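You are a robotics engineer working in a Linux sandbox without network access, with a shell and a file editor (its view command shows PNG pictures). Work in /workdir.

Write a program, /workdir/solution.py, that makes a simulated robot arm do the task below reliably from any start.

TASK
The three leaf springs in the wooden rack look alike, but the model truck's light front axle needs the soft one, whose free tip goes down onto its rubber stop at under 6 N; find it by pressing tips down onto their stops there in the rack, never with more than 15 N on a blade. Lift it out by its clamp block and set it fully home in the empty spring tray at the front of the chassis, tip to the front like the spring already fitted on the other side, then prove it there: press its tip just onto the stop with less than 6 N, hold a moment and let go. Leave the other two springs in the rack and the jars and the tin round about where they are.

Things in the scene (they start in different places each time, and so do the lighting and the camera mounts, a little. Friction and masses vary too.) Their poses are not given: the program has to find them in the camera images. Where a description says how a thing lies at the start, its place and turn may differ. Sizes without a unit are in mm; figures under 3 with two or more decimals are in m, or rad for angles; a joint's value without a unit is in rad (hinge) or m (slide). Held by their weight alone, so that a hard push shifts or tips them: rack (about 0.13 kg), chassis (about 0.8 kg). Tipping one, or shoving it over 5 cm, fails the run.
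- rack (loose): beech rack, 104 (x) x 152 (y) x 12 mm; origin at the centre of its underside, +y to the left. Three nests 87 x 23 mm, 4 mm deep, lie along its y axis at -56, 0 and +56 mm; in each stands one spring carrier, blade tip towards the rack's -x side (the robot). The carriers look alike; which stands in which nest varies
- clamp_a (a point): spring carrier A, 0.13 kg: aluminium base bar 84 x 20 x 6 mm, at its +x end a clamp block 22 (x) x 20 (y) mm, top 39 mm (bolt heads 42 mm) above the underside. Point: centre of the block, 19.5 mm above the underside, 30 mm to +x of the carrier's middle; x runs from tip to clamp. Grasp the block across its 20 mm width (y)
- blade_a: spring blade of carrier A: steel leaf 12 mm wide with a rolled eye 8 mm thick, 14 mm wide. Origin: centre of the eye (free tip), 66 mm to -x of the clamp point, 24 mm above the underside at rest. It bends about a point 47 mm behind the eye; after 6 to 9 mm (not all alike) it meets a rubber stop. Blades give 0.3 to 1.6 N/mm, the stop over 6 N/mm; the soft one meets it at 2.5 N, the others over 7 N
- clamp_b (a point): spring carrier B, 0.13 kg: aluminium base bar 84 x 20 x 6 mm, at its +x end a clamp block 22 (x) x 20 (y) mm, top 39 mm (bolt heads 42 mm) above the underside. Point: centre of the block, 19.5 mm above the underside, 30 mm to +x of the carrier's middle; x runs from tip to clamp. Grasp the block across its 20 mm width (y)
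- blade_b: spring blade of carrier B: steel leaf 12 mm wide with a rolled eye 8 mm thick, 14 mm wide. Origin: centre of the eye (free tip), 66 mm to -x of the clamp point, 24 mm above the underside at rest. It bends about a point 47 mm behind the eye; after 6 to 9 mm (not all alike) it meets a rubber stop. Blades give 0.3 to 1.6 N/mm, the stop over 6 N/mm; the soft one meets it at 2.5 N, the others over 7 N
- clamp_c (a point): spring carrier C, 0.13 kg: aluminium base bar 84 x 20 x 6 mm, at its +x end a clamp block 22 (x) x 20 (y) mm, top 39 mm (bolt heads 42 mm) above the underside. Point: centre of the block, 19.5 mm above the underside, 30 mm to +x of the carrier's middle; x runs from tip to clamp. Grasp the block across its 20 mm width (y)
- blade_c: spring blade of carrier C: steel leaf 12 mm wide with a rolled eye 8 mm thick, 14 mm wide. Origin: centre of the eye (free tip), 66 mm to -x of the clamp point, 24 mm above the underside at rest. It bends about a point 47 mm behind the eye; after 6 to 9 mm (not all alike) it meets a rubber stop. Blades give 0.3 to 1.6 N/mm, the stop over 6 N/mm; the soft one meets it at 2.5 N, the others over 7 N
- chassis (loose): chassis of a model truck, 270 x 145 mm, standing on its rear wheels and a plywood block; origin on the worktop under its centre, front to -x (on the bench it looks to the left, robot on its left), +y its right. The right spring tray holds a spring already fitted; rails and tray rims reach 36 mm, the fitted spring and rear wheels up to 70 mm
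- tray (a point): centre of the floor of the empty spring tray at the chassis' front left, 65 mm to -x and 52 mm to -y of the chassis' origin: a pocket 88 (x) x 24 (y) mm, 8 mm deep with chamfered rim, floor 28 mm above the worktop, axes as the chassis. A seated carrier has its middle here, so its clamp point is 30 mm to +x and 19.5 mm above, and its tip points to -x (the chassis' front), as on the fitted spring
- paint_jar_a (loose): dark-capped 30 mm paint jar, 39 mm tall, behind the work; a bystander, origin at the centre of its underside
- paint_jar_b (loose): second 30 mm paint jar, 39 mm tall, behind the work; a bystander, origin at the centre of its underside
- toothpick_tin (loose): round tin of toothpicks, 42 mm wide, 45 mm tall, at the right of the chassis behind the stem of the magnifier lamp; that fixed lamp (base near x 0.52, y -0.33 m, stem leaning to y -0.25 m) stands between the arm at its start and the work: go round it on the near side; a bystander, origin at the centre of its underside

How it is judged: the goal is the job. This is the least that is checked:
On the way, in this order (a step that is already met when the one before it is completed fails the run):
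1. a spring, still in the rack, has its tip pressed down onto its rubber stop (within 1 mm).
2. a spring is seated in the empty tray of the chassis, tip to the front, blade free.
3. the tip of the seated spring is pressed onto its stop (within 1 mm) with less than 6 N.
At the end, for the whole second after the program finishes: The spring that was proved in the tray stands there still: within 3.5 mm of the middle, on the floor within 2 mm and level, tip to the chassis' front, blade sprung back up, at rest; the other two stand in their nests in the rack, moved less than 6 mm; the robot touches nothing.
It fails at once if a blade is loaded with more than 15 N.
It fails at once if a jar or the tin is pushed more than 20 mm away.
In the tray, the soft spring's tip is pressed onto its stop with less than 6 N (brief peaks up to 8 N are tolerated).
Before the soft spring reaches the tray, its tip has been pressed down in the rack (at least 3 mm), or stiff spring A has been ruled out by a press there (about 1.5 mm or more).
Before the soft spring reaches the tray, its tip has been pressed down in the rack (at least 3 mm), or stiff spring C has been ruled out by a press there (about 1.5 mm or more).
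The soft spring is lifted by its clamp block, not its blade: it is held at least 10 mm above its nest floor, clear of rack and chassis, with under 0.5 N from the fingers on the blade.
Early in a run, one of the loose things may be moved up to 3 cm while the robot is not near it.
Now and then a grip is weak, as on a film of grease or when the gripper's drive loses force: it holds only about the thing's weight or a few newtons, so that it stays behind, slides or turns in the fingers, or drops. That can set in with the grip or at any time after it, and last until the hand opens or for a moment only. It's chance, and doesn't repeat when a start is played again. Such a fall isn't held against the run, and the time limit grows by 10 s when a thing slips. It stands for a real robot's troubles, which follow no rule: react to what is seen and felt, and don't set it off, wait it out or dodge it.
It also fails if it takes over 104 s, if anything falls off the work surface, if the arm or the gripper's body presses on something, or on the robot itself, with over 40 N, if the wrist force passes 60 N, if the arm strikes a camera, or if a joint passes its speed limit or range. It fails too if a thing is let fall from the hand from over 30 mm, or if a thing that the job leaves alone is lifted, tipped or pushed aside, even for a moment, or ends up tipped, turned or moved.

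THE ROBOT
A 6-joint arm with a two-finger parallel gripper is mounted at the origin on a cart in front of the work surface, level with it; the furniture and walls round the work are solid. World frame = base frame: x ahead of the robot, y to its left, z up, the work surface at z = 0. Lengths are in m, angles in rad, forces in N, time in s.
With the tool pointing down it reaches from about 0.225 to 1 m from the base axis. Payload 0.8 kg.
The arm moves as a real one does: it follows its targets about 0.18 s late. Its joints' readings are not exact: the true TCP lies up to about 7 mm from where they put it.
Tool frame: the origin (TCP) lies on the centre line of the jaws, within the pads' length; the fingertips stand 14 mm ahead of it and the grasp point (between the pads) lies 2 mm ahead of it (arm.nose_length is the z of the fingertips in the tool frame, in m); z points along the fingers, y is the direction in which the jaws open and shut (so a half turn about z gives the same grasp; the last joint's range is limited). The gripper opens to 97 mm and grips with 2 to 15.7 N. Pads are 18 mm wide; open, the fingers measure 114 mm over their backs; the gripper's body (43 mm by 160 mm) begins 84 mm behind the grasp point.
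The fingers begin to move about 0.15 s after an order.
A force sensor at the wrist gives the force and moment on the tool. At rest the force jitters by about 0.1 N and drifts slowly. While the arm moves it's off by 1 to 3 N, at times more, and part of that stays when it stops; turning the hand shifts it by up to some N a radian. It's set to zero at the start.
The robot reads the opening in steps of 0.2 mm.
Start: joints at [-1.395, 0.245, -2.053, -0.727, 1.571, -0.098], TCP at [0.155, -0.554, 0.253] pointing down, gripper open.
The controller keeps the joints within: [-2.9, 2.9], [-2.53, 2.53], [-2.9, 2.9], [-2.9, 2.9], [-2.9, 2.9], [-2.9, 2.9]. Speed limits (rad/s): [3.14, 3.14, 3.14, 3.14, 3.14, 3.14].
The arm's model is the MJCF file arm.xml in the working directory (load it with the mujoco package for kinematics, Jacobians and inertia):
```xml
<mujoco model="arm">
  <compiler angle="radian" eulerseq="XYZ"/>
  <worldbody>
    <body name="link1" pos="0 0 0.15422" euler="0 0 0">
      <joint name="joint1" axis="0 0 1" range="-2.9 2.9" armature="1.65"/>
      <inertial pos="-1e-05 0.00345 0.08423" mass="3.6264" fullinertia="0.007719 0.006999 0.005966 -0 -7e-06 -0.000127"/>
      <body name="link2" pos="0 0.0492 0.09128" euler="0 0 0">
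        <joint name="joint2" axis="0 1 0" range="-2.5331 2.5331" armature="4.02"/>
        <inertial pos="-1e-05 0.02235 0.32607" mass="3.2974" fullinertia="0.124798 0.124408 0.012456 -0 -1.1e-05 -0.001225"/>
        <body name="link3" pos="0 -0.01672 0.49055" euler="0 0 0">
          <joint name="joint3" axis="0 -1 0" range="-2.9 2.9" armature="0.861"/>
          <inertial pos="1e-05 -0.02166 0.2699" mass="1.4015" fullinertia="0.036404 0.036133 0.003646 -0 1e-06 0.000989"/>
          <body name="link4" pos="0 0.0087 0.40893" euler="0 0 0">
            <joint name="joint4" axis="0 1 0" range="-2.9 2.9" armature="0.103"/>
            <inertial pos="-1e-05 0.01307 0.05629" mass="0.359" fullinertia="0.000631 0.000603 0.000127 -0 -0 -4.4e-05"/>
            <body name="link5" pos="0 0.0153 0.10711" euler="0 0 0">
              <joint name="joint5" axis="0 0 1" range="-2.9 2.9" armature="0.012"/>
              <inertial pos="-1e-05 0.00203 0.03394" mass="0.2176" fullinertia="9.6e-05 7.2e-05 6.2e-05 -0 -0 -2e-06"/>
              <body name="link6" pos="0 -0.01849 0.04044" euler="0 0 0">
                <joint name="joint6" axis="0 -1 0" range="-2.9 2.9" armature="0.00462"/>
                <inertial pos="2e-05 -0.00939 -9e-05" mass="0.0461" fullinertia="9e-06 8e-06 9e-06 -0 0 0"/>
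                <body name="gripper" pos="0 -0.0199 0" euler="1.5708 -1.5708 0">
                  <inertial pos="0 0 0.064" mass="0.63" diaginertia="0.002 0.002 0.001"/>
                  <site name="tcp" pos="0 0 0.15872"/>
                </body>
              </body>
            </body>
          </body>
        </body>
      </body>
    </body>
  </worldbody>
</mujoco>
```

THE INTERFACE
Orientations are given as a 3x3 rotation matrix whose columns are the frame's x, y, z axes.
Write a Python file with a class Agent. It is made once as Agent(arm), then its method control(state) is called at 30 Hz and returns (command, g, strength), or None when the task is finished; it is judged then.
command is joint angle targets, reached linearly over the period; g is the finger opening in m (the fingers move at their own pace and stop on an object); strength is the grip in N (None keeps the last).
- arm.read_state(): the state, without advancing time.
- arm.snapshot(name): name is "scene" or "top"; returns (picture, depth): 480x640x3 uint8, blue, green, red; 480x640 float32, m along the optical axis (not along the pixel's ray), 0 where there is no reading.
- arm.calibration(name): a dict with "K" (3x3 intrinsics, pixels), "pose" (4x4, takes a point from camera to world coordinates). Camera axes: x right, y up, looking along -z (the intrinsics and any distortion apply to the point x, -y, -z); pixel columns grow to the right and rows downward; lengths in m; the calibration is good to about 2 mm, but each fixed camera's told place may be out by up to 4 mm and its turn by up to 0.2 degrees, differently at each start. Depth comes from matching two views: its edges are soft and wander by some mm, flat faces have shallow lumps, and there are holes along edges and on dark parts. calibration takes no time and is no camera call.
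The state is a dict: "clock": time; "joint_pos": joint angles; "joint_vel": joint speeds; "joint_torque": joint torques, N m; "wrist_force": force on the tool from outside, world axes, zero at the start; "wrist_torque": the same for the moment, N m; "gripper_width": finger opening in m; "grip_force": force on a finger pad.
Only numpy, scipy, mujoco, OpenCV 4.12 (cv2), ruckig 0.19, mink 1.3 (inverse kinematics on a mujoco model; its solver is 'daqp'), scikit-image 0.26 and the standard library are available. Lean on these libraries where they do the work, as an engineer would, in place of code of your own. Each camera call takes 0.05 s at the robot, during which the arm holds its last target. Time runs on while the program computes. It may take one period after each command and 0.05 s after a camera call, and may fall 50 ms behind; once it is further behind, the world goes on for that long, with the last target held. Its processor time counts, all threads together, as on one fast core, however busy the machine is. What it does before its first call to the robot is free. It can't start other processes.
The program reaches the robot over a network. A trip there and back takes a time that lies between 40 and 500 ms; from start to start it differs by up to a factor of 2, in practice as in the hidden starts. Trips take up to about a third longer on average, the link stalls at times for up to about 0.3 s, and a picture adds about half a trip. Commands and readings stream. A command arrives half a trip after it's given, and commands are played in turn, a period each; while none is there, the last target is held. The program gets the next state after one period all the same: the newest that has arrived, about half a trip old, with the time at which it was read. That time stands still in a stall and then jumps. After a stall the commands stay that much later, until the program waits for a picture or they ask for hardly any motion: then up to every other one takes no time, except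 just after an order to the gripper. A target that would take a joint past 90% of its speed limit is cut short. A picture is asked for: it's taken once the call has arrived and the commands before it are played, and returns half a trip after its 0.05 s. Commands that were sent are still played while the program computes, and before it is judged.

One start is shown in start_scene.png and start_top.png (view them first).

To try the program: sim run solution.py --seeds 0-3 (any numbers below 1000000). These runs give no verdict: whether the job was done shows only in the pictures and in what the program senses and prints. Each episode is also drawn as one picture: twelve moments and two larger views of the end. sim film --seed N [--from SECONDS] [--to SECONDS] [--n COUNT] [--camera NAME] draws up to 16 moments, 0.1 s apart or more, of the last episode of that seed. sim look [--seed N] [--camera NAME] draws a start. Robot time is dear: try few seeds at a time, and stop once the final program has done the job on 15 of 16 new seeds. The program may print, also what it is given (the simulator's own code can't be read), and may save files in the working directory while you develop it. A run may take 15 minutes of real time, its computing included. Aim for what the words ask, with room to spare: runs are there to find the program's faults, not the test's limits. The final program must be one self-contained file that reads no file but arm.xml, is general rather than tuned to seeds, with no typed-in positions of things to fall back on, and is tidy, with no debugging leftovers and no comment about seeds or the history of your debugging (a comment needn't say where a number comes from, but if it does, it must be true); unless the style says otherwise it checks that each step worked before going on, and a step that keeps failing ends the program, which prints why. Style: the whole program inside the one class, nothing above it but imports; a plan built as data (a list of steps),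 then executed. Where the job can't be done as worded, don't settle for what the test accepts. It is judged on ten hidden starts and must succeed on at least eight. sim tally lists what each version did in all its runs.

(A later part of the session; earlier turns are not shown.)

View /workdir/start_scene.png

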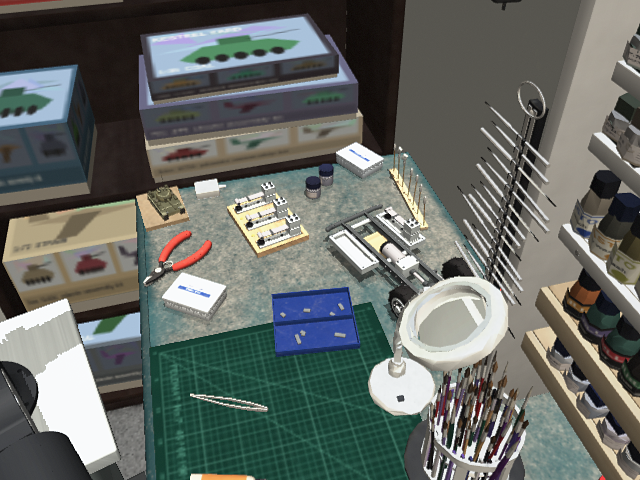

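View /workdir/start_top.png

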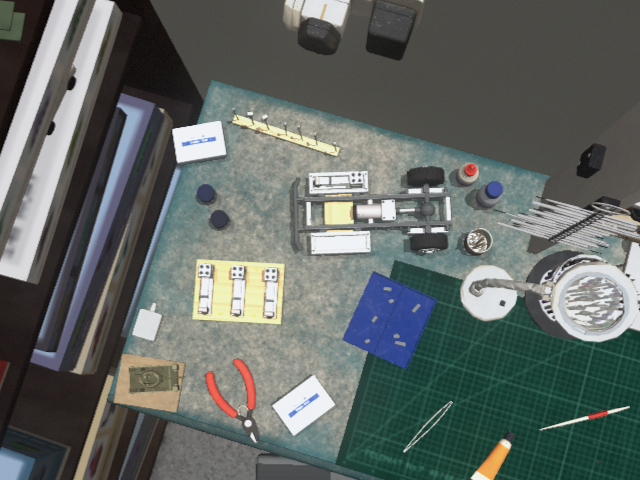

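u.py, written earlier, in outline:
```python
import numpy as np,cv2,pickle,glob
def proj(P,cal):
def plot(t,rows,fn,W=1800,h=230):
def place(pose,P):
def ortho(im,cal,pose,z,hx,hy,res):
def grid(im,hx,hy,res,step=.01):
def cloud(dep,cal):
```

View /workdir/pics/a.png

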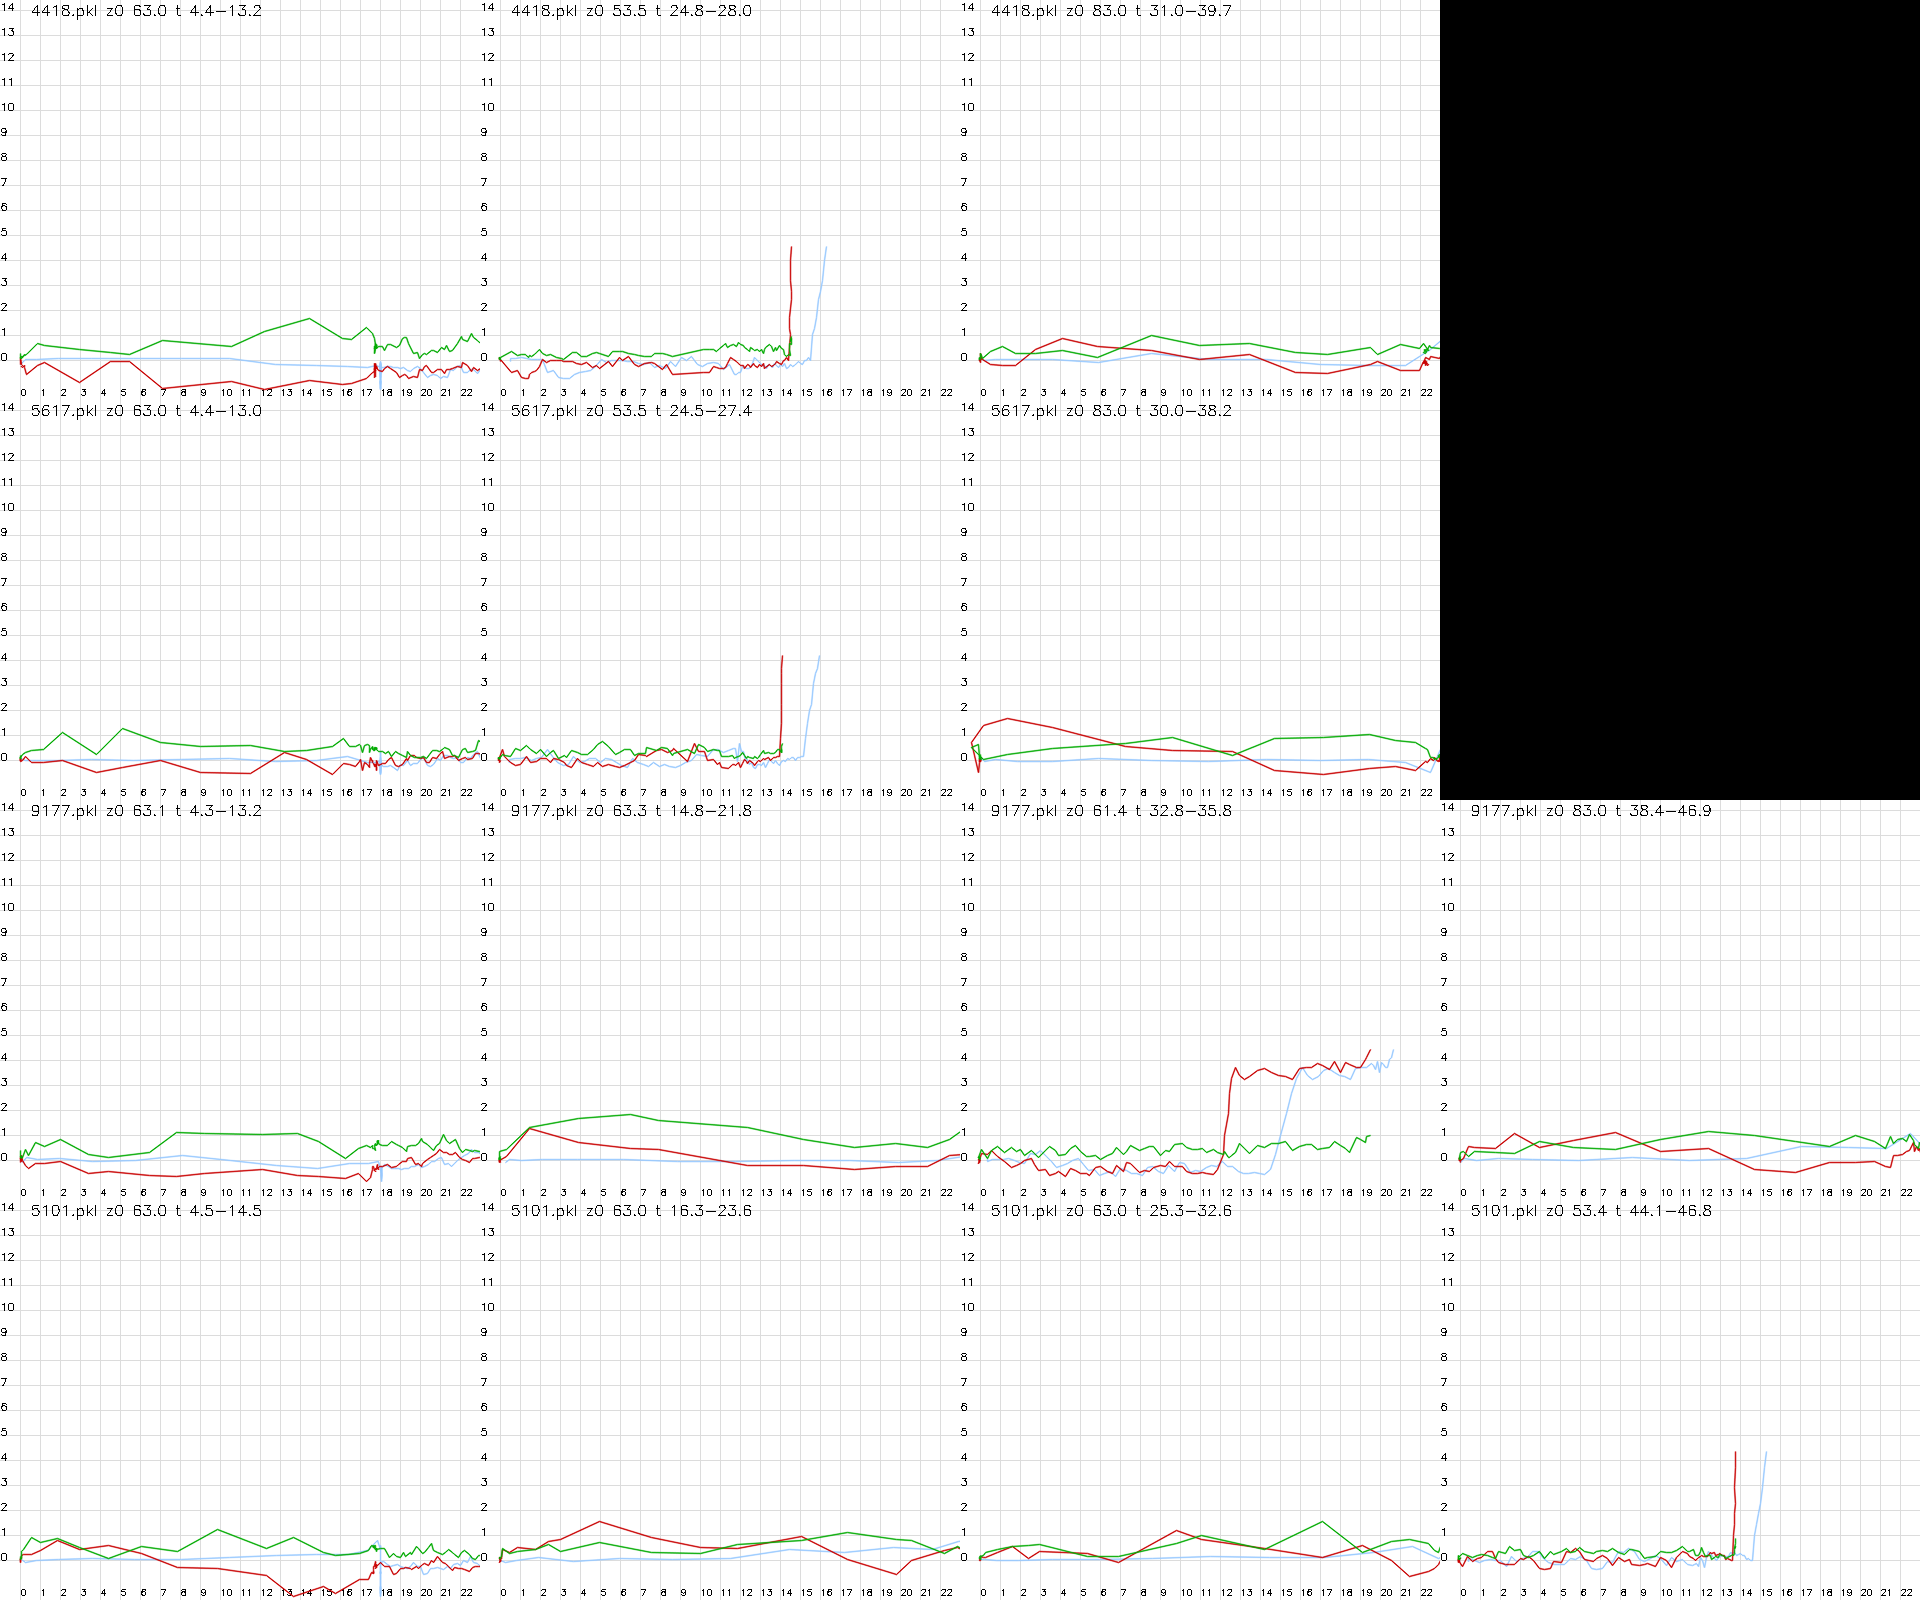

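```bash
cd /workdir; cat > tr.py <<'E'
from u import *
import sys
np.set_printoptions(precision=2,suppress=True,linewidth=200)
L=[l for l in pickle.load(open(sys.argv[1],'rb'))['log'] if float(sys.argv[2])<l['st']['clock']<float(sys.argv[3])]
for l in L[::int(sys.argv[4])]:s=l['st'];print('%.2f'%s['clock'],(l['hand']-L[0]['hand'])*1e3,'err',(s['joint_pos']-l['q'])*1e3,'%.1f %.2f'%(s['gripper_width']*1e3,s['grip_force']),s['wrist_force'],s['wrist_torque'])
E
python tr.py data/run_23849177.pkl 25.3 29.6 2; python tr.py data/run_23849177.pkl 43.8 47.3 2; cat > pw.py <<'E'
from u import *
import sys
R=[]
for f in sys.argv[1:]:
    L=pickle.load(open(f,'rb'))['log'];e=[i for i,l in enumerate(L) if l['tag']=='press'][-1];L=L[e-200:e+25]
    R.append((f,[[2*l['st']['grip_force'],l['st']['wrist_force'][2]-L[-1]['st']['wrist_force'][2],l['st']['wrist_force'][0]-L[-1]['st']['wrist_force'][0]] for l in L]))
plot(np.arange(225)/30,R,'pics/b.png',W=1000,h=200)
E
python pw.py data/run_*
```

View /workdir/pics/b.png

```text
25.32 [0. 0. 0. 0.] err [  0.38 -64.43   1.23  65.55   0.     0.38] 32.0 0.00 [-0.58 -0.5   0.53] [-0.01  0.01 -0.01]
25.38 [ 0.32  0.04 -4.21 -0.02] err [  0.44 -66.67   0.88  66.93  -0.01   0.46] 32.0 0.00 [ 0.52 -0.05  0.02] [-0.01  0.01  0.  ]
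25.45 [  0.52   0.05 -10.9    0.01] err [  0.46 -58.3    0.54  58.21  -0.01   0.46] 32.0 0.00 [-0.54  0.27  0.61] [-0.    0.01 -0.  ]
25.52 [  0.56   0.08 -17.38   0.03] err [  0.5  -45.78   0.45  45.92   0.02   0.47] 32.0 0.00 [-0.46 -0.35 -0.44] [-0.01  0.01 -0.  ]
25.57 [  0.46   0.05 -22.26   0.03] err [  0.48 -34.79   0.42  35.42  -0.01   0.45] 32.0 0.00 [-0.15  0.4   0.37] [-0.01  0.01 -0.01]
25.63 [  0.21   0.03 -28.16   0.01] err [  0.49 -21.24   0.43  22.8    0.02   0.48] 32.0 0.00 [ 0.24 -0.58 -0.19] [-0.02  0.01 -0.  ]
25.71 [ -0.08   0.   -33.08   0.03] err [ 0.5  -9.99  0.4  12.31 -0.    0.47] 32.0 0.00 [-0.55 -0.65 -0.51] [-0.01  0.   -0.  ]
25.77 [ -0.15  -0.01 -35.52   0.04] err [ 0.5  -4.24  0.4   6.55 -0.01  0.46] 32.0 0.00 [-0.66  0.02 -0.26] [-0.01  0.01 -0.01]
25.85 [  0.01   0.03 -36.54   0.09] err [ 0.54 -1.53  0.46  3.02 -0.01  0.45] 32.0 0.00 [ 0.05 -0.42 -0.26] [-0.01  0.01  0.  ]
25.92 [  0.18   0.03 -36.7    0.01] err [ 0.49 -0.85  0.44  1.47  0.    0.48] 32.0 0.00 [-0.15 -0.21 -0.19] [-0.01  0.01  0.  ]
25.97 [  0.28   0.03 -36.66  -0.03] err [ 0.46 -0.78  0.42  0.87  0.03  0.49] 32.0 0.00 [ 0.07 -0.17 -0.58] [-0.01  0.01 -0.01]
26.05 [  0.38   0.05 -36.62   0.  ] err [ 0.49 -0.71  0.43  0.33 -0.01  0.49] 32.0 0.00 [-0.18 -0.19 -0.53] [-0.01  0.01 -0.01]
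26.12 [  0.44   0.05 -36.59   0.04] err [ 0.47 -0.69  0.47  0.14  0.02  0.43] 32.0 0.00 [-0.25 -0.05 -0.48] [-0.01  0.01  0.  ]
26.18 [  0.43   0.04 -36.67  -0.03] err [ 0.47 -0.52  0.48  0.05 -0.01  0.49] 32.0 0.00 [-0.08  0.   -0.44] [-0.01  0.01 -0.  ]
26.25 [  0.4    0.04 -36.73   0.04] err [ 0.51 -0.43  0.46  0.   -0.09  0.47] 32.0 0.00 [-0.21 -0.04 -0.45] [-0.01  0.01  0.  ]
26.32 [  0.35   0.04 -36.84  -0.02] err [ 0.48 -0.24  0.45  0.02  0.01  0.5 ] 31.4 0.00 [-0.03 -0.12 -0.51] [-0.    0.01  0.  ]
26.38 [  0.34   0.04 -36.86   0.04] err [ 0.49 -0.18  0.43 -0.06 -0.02  0.44] 26.0 0.00 [-0.14 -0.14 -0.48] [-0.01  0.01 -0.  ]
26.45 [  0.32   0.08 -36.88   0.07] err [ 0.56 -0.14  0.4  -0.11 -0.    0.49] 19.9 15.68 [-0.2   0.46 -0.08] [-0.02  0.02  0.01]
26.52 [  0.36   0.02 -36.87  -0.03] err [ 0.47 -0.16  0.45 -0.08 -0.07  0.49] 19.9 15.68 [-0.35  0.11 -0.35] [-0.02  0.01  0.  ]
26.58 [  0.33   0.05 -36.91   0.05] err [ 0.49  6.85  0.44 -0.12 -0.06  0.47] 19.9 15.68 [-0.31  0.12 -0.29] [-0.02  0.02 -0.  ]
26.85 [  0.35   0.03 -36.89   0.01] err [ 0.49  6.89  0.47 -0.08 -0.08  0.48] 19.9 15.68 [-0.19  0.15 -0.38] [-0.03  0.02  0.  ]
26.93 [  0.33   0.04 -36.88   0.  ] err [ 0.51  6.86  0.41 -0.1  -0.04  0.51] 19.9 15.68 [-0.19  0.17 -0.34] [-0.02  0.01 -0.  ]
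26.99 [  0.34   0.03 -36.9   -0.03] err [ 0.47  8.27  0.44 -2.03 -0.02  0.5 ] 19.9 15.68 [-0.11  0.11 -0.3 ] [-0.02  0.01  0.  ]
27.06 [  0.36   0.02 -36.88  -0.02] err [ 0.46 10.99  0.44 -6.   -0.03  0.48] 19.9 15.68 [-0.16  0.1  -0.36] [-0.02  0.01 -0.  ]
27.12 [  0.35   0.03 -36.87   0.01] err [ 0.48 13.72  0.45 -9.85 -0.04  0.47] 19.9 15.68 [-0.18  0.13 -0.27] [-0.02  0.01  0.  ]
27.19 [  0.33   0.03 -36.89   0.01] err [  0.48  16.48   0.41 -13.78  -0.02   0.47] 19.9 15.68 [-0.24  0.13 -0.33] [-0.02  0.01 -0.  ]
27.26 [  0.54   0.05 -36.34   0.03] err [  0.48  18.26   0.44 -17.6   -0.04   0.44] 19.9 15.68 [-0.63  0.39 -2.76] [ 0.   -0.02  0.  ]
27.32 [  0.72   0.07 -35.17   0.04] err [  0.49  18.52   0.4  -19.84  -0.05   0.44] 19.9 15.68 [-0.77  0.01 -2.25] [-0.01 -0.02 -0.01]
27.38 [  0.77   0.1  -33.5    0.45] err [  0.5   15.95   0.41 -17.77   0.01   0.04] 19.9 15.68 [-0.48  0.01 -1.89] [-0.01  0.01 -0.  ]
27.46 [  0.84   0.1  -31.54   0.45] err [  0.49  11.4    0.36 -13.47   0.     0.04] 19.9 15.68 [-0.29 -0.08 -2.66] [-0.   -0.   -0.01]
27.52 [  0.84   0.1  -30.02   0.46] err [ 0.5   7.72  0.42 -9.42 -0.01  0.04] 19.9 15.68 [-0.7  -0.18 -2.89] [-0.01 -0.    0.  ]
27.59 [  0.78   0.1  -28.66   0.48] err [ 0.51  4.4   0.41 -5.71 -0.01  0.02] 19.9 15.68 [-0.16 -0.29 -2.8 ] [-0.01 -0.   -0.  ]
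27.65 [  0.76   0.1  -27.81   0.52] err [ 0.52  2.34  0.42 -3.48 -0.04 -0.01] 19.9 15.68 [-0.37 -0.52 -2.35] [-0.01 -0.   -0.01]
27.72 [  0.7    0.07 -27.28   0.45] err [ 0.47  0.99  0.35 -1.93 -0.03  0.03] 19.9 15.68 [-0.24 -0.72 -1.89] [-0.01 -0.   -0.  ]
27.79 [  0.63   0.07 -27.09   0.41] err [ 0.47  0.42  0.36 -0.98  0.02  0.05] 19.9 15.68 [-0.39 -0.57 -2.23] [-0.02 -0.   -0.01]
27.85 [  0.52   0.07 -27.05   0.52] err [ 0.49  0.37  0.42 -0.66 -0.05  0.01] 19.9 15.68 [-0.36 -0.64 -2.31] [-0.02 -0.   -0.01]
28.12 [  0.53   0.04 -27.03   0.44] err [ 0.47  2.3   0.44 -2.25 -0.03  0.03] 19.9 15.68 [-0.41 -0.76 -2.32] [-0.02 -0.01 -0.01]
28.20 [  0.52   0.05 -27.02   0.45] err [ 0.48 10.1   0.49 -9.97 -0.02  0.04] 19.9 15.68 [-0.37 -0.66 -2.27] [-0.02 -0.01 -0.01]
28.26 [  0.53   0.07 -26.99   0.5 ] err [  0.52  25.1    0.45 -25.05  -0.06   0.01] 19.9 15.68 [-0.45 -0.68 -2.3 ] [-0.02 -0.01 -0.01]
28.32 [  0.47   0.05 -26.92   0.51] err [  0.49  46.75  -0.09 -46.99  -0.05  -0.02] 19.9 15.68 [-0.36 -0.65 -2.18] [-0.02 -0.01 -0.01]
28.40 [  0.36   0.03 -26.23   0.48] err [  0.49  70.85  -1.37 -71.72  -0.05   0.01] 19.9 15.68 [-0.07 -0.48 -2.29] [-0.01 -0.01  0.  ]
28.47 [  0.16   0.02 -24.12   0.49] err [  0.5   91.55  -3.51 -93.55  -0.03   0.01] 19.9 15.68 [-0.47  0.36 -3.04] [-0.01 -0.01  0.  ]
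28.53 [ -0.    -0.01 -19.61   0.45] err [   0.47  102.99   -5.98 -106.65   -0.01    0.02] 19.9 15.68 [-0.36 -0.07 -2.98] [-0.01 -0.01 -0.01]
28.60 [ -0.22  -0.03 -12.4    0.5 ] err [   0.5   101.6    -8.16 -106.94   -0.03   -0.  ] 19.9 15.68 [ 0.03 -0.4  -3.33] [-0.01 -0.02 -0.  ]
28.67 [-0.46 -0.06 -3.01  0.45] err [  0.48  88.34  -9.42 -95.1   -0.04   0.03] 19.9 15.68 [-0.4  -0.82 -3.05] [-0.01 -0.02 -0.01]
28.73 [-1.08 -0.11  7.14  0.52] err [  0.51  67.2   -9.9  -74.24  -0.04  -0.01] 19.9 15.68 [-0.04 -0.39 -2.14] [-0.01 -0.01 -0.  ]
28.80 [-1.88 -0.21 16.79  0.47] err [  0.49  44.61  -9.9  -51.35  -0.     0.02] 19.9 15.68 [-0.6   0.05 -0.81] [-0.   -0.02  0.  ]
28.86 [-2.68 -0.29 23.87  0.53] err [  0.63  27.69 -10.09 -34.21  -0.06  -1.38] 19.9 15.68 [-0.53 -0.26 -1.99] [-0.02 -0.01  0.  ]
28.93 [-2.72 -0.31 30.05  0.5 ] err [  1.36  13.35  -9.78 -20.02  -0.05 -11.  ] 19.9 15.68 [-0.9  -0.27 -2.2 ] [-0.01 -0.    0.  ]
29.00 [-1.73 -0.2  34.48  0.5 ] err [  3.29   3.5   -9.67 -11.81  -0.05 -35.73] 19.9 15.68 [ 0.01 -0.47 -1.34] [-0.01 -0.01 -0.  ]
29.07 [-1.15 -0.13 36.11  0.49] err [  6.5   -1.48 -12.47  -9.78  -0.05 -76.95] 19.9 15.68 [-0.09 -0.4  -1.76] [-0.01 -0.02 -0.01]
29.12 [-0.86 -0.11 36.61  0.48] err [  10.93   -5.17  -18.    -11.23   -0.06 -134.74] 19.9 15.68 [-0.53 -0.17 -1.78] [-0.01 -0.01 -0.  ]
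29.20 [-0.37 -0.15 36.8  -8.94] err [  16.41   -8.84  -25.05  -14.01   -0.02 -199.84] 19.9 15.68 [-0.77 -0.19 -2.59] [-0.   -0.01  0.  ]
29.27 [  0.89  -0.86  37.39 -30.13] err [  21.64  -13.38  -33.03  -18.23   -0.02 -269.72] 19.9 15.68 [-0.54 -0.19 -1.24] [-0.  0. -0.]
29.33 [  2.89  -2.09  38.31 -65.03] err [  26.36  -18.41  -40.82  -22.41   -0.02 -335.28] 19.9 15.68 [-0.41 -1.18 -0.71] [-0.01 -0.   -0.  ]
29.39 [   5.28   -3.6    39.39 -108.45] err [  30.53  -23.5   -48.16  -26.4    -0.03 -394.36] 19.9 15.68 [-0.81  0.54 -0.47] [-0. -0. -0.]
29.46 [   8.9    -5.88   41.09 -173.67] err [  33.04  -28.71  -53.3   -29.13   -0.01 -433.29] 19.9 15.68 [-0.78  0.41 -1.4 ] [-0.    0.01 -0.  ]
29.53 [  13.98   -9.13   42.57 -265.13] err [  33.64  -32.07  -55.34  -30.5    -0.05 -447.91] 19.9 15.68 [-1.62 -0.28 -1.71] [-0.01 -0.   -0.  ]
43.81 [0. 0. 0. 0.] err [-0.01 -0.26  0.16  0.15  0.13 -0.16] 0.5 1.11 [-0.11  0.53  1.91] [ 0.12 -0.01 -0.  ]
43.88 [-0.   -0.02 -0.04  0.03] err [-0.02 -0.24  0.17  0.17  0.09 -0.21] 0.5 1.12 [-0.16  0.51  1.81] [ 0.12 -0.01 -0.01]
43.95 [ 0.01 -0.02 -0.05 -0.02] err [-0.03 -0.27  0.17  0.17  0.13 -0.17] 0.5 1.12 [-0.07  0.48  1.77] [ 0.12 -0.02 -0.01]
44.01 [ 0.01 -0.02 -0.08 -0.01] err [-0.02 -0.27  0.17  0.17  0.09 -0.17] 0.5 1.13 [-0.07  0.54  1.84] [ 0.11 -0.02 -0.  ]
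44.08 [-0.   -0.03 -0.1  -0.02] err [-0.04 -0.29  0.15  0.19  0.11 -0.17] 0.5 1.13 [-0.08  0.44  1.88] [ 0.12 -0.02 -0.  ]
44.15 [-0.02 -0.02 -0.17  0.01] err [-0.02 -0.24  0.14  0.2   0.1  -0.18] 0.5 1.14 [-0.07  0.55  1.89] [ 0.12 -0.02 -0.01]
44.22 [ 0.01 -0.03 -0.17 -0.  ] err [-0.04 -0.23  0.2   0.2   0.08 -0.2 ] 0.5 1.14 [-0.13  0.51  1.83] [ 0.11 -0.02 -0.  ]
44.28 [ 0.01 -0.02 -0.19 -0.02] err [-0.02 -0.25  0.19  0.22  0.08 -0.16] 0.5 1.15 [-0.08  0.47  1.85] [ 0.11 -0.01 -0.  ]
44.35 [ 0.01 -0.01 -0.2   0.  ] err [-0.01 -0.28  0.18  0.22  0.06 -0.16] 0.5 1.15 [0.   0.63 1.88] [ 0.1  -0.02 -0.  ]
44.42 [-0.03 -0.03 -0.27  0.03] err [-0.02 -0.26  0.11  0.23  0.04 -0.21] 0.5 1.16 [-0.02  0.51  1.89] [ 0.11 -0.02 -0.01]
44.48 [ 0.02 -0.04 -0.26 -0.04] err [-0.04 -0.27  0.18  0.16  0.08 -0.16] 0.5 1.16 [-0.06  0.42  1.94] [ 0.1  -0.01 -0.  ]
44.53 [-0.01 -0.04 -0.31 -0.01] err [-0.04 -0.26  0.16  0.23  0.04 -0.18] 0.5 1.17 [-0.1   0.48  1.93] [ 0.1  -0.02 -0.  ]
44.60 [-0.01 -0.02 -0.34 -0.01] err [-0.01 -0.25  0.15  0.19  0.07 -0.16] 0.5 1.17 [-0.15  0.4   1.99] [ 0.1  -0.01 -0.01]
44.68 [ 0.02 -0.04 -0.36  0.02] err [-0.03 -0.24  0.21  0.24  0.02 -0.21] 0.5 1.18 [-0.05  0.41  1.86] [ 0.1  -0.01 -0.  ]
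44.74 [-0.02 -0.04 -0.41  0.05] err [-0.03 -0.24  0.14  0.25  0.06 -0.24] 0.5 1.18 [-0.15  0.43  1.96] [ 0.09 -0.01  0.  ]
44.80 [-0.   -0.06 -0.42 -0.04] err [-0.07 -0.26  0.16  0.26  0.06 -0.18] 0.5 1.19 [-0.01  0.55  1.99] [ 0.09 -0.01 -0.01]
44.87 [-0.   -0.05 -0.43 -0.  ] err [-0.06 -0.28  0.16  0.25  0.08 -0.22] 0.5 1.19 [-0.14  0.41  1.95] [ 0.09 -0.01 -0.01]
44.95 [-0.01 -0.04 -0.48  0.01] err [-0.03 -0.26  0.16  0.26  0.05 -0.2 ] 0.5 1.20 [-0.21  0.35  1.96] [ 0.09 -0.01 -0.  ]
45.00 [ 0.01 -0.04 -0.49 -0.04] err [-0.06 -0.26  0.19  0.27  0.09 -0.17] 0.5 1.22 [-0.28  0.47  1.95] [ 0.08 -0.01 -0.  ]
45.08 [ 0.01 -0.03 -0.51  0.03] err [-0.02 -0.26  0.16  0.19  0.05 -0.2 ] 0.5 1.30 [-0.32  0.36  2.19] [ 0.08  0.02 -0.01]
45.14 [-0.08 -0.07 -0.54 -0.09] err [-0.07 -0.34 -0.21 -0.27  0.01 -0.13] 0.5 1.54 [0.31 0.42 2.38] [ 0.09 -0.08  0.  ]
45.22 [-0.1  -0.06 -0.56  0.02] err [-0.03 -0.31 -0.26 -0.36 -0.02 -0.21] 0.5 1.60 [0.29 0.27 2.63] [ 0.08 -0.09 -0.01]
45.28 [-0.11 -0.04 -0.57  0.04] err [-0.01 -0.29 -0.26 -0.36  0.03 -0.22] 0.5 1.60 [0.25 0.37 2.6 ] [ 0.08 -0.09  0.  ]
45.35 [-0.12 -0.05 -0.58  0.03] err [-0.02 -0.31 -0.28 -0.33  0.   -0.2 ] 0.5 1.60 [0.26 0.34 2.66] [ 0.08 -0.09 -0.  ]
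45.42 [-0.12 -0.04 -0.54  0.02] err [-0.01 -0.36 -0.3  -0.38  0.03 -0.19] 0.5 1.60 [0.3  0.35 2.62] [ 0.08 -0.09 -0.  ]
45.48 [-0.13 -0.05 -0.56  0.01] err [-0.03 -0.33 -0.29 -0.31  0.04 -0.2 ] 0.5 1.60 [0.25 0.37 2.68] [ 0.08 -0.08 -0.01]
45.55 [-0.1  -0.04 -0.54  0.02] err [-0.02 -0.34 -0.27 -0.35  0.02 -0.2 ] 0.5 1.60 [0.26 0.34 2.65] [ 0.09 -0.08 -0.  ]
45.62 [-0.1  -0.03 -0.54  0.05] err [-0.01 -0.33 -0.24 -0.32  0.03 -0.21] 0.5 1.60 [0.23 0.42 2.63] [ 0.08 -0.09 -0.  ]
45.67 [-0.11 -0.06 -0.57 -0.03] err [-0.05 -0.31 -0.27 -0.34  0.04 -0.18] 0.5 1.60 [0.23 0.3  2.62] [ 0.08 -0.09  0.  ]
45.75 [-0.11 -0.06 -0.58 -0.02] err [-0.05 -0.28 -0.26 -0.35  0.02 -0.19] 0.5 1.60 [0.23 0.4  2.68] [ 0.09 -0.09 -0.  ]
45.81 [-0.12 -0.06 -0.57 -0.03] err [-0.07 -0.33 -0.3  -0.35  0.09 -0.19] 0.5 1.60 [0.31 0.43 2.64] [ 0.08 -0.09 -0.  ]
45.88 [-0.1  -0.02 -0.53  0.09] err [ 0.   -0.35 -0.25 -0.34  0.04 -0.24] 0.5 1.60 [0.28 0.34 2.7 ] [ 0.08 -0.09 -0.  ]
45.95 [-0.13 -0.08 -0.59 -0.04] err [-0.07 -0.28 -0.3  -0.35  0.03 -0.19] 0.5 1.60 [0.35 0.45 2.66] [ 0.09 -0.08 -0.  ]
46.02 [-0.11 -0.05 -0.55  0.  ] err [-0.03 -0.34 -0.27 -0.34  0.01 -0.19] 0.5 1.60 [0.32 0.39 2.6 ] [ 0.08 -0.09 -0.01]
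46.08 [-0.1  -0.04 -0.55  0.02] err [-0.02 -0.32 -0.25 -0.35  0.01 -0.2 ] 0.5 1.60 [0.22 0.33 2.66] [ 0.08 -0.09 -0.  ]
46.13 [-0.12 -0.07 -0.58 -0.02] err [-0.06 -0.29 -0.27 -0.32  0.02 -0.19] 0.5 1.60 [0.16 0.39 2.68] [ 0.09 -0.08 -0.01]
46.21 [-0.11 -0.07 -0.75 -0.02] err [-0.07  0.03 -0.18 -0.44  0.06 -0.21] 0.5 2.52 [0.31 0.38 4.51] [ 0.08 -0.07 -0.  ]
46.28 [-0.14 -0.04 -0.82  0.01] err [-0.03  7.12 -0.22 -0.49  0.05 -0.19] 0.5 2.87 [0.33 0.32 5.2 ] [ 0.08 -0.07  0.  ]
46.35 [-0.07 -0.06 -0.77 -0.03] err [-0.06  7.1  -0.13 -0.54  0.06 -0.19] 0.5 2.87 [0.28 0.33 5.18] [ 0.08 -0.08 -0.  ]
46.41 [-0.11 -0.04 -0.79  0.02] err [-0.01  7.1  -0.18 -0.52  0.01 -0.19] 0.5 2.87 [0.29 0.33 5.19] [ 0.08 -0.07 -0.01]
46.48 [-0.09 -0.02 -0.77  0.04] err [ 0.    9.3  -0.15 -3.73  0.04 -0.2 ] 0.5 2.87 [0.34 0.34 5.15] [ 0.08 -0.07 -0.  ]
46.53 [-0.12 -0.06 -0.78 -0.02] err [-0.05 11.49 -0.22 -6.94  0.07 -0.19] 0.5 2.87 [0.36 0.36 5.23] [ 0.07 -0.08 -0.  ]
46.62 [-0.11 -0.05 -0.78  0.02] err [ -0.03  13.71  -0.19 -10.12   0.02  -0.2 ] 0.5 2.87 [0.3  0.37 5.25] [ 0.08 -0.08 -0.  ]
46.67 [-0.1  -0.02 -0.77  0.05] err [ -0.    15.92  -0.16 -13.35   0.04  -0.21] 0.5 2.87 [0.35 0.34 5.2 ] [ 0.09 -0.07 -0.  ]
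46.75 [-0.12 -0.06 -0.81  0.  ] err [ -0.04  18.18  -0.2  -16.59   0.02  -0.2 ] 0.5 2.87 [0.28 0.36 5.3 ] [ 0.09 -0.07 -0.  ]
46.82 [-0.29 -0.05 -0.73  0.02] err [ -0.01  20.02  -0.18 -18.58   0.02  -0.19] 0.5 2.51 [0.82 0.42 4.73] [ 0.09 -0.17 -0.  ]
46.88 [-1.   -0.13 -0.46  0.04] err [ -0.02  20.83  -0.3  -17.41  -0.05  -0.22] 0.5 1.19 [ 0.7  -0.16  1.98] [ 0.04 -0.11  0.01]
46.95 [-1.34 -0.15  0.86  0.01] err [ -0.03  18.68  -0.36 -13.93   0.03  -0.2 ] 0.5 0.92 [0.5  0.05 0.94] [ 0.06 -0.09  0.01]
47.02 [-1.36 -0.17  3.1  -0.01] err [ -0.05  19.58  -0.78 -15.53   0.    -0.19] 0.5 0.55 [-0.06  0.26  0.38] [ 0.07 -0.04 -0.01]
47.08 [-1.34 -0.21  5.15 -0.01] err [ -0.08  27.8   -1.82 -25.19  -0.1   -0.22] 0.5 0.21 [ 0.26 -0.46  0.07] [-0.01 -0.01  0.01]
47.15 [-1.23 -0.18  7.52 -0.02] err [ -0.04  39.35  -3.55 -39.38  -0.12  -0.17] 0.5 0.00 [ 0.54 -0.54 -0.78] [-0.   -0.01  0.  ]
47.22 [-1.21 -0.19  9.35 -0.04] err [ -0.07  51.3   -5.62 -53.85  -0.12  -0.18] 0.5 0.00 [ 0.18 -0.09 -0.37] [-0.  0.  0.]
47.28 [-1.49 -0.23 11.84 -0.05] err [ -0.09  57.02  -7.35 -60.56  -0.11  -0.19] 0.5 0.00 [-0.01 -0.45 -1.05] [-0.01 -0.    0.  ]
```

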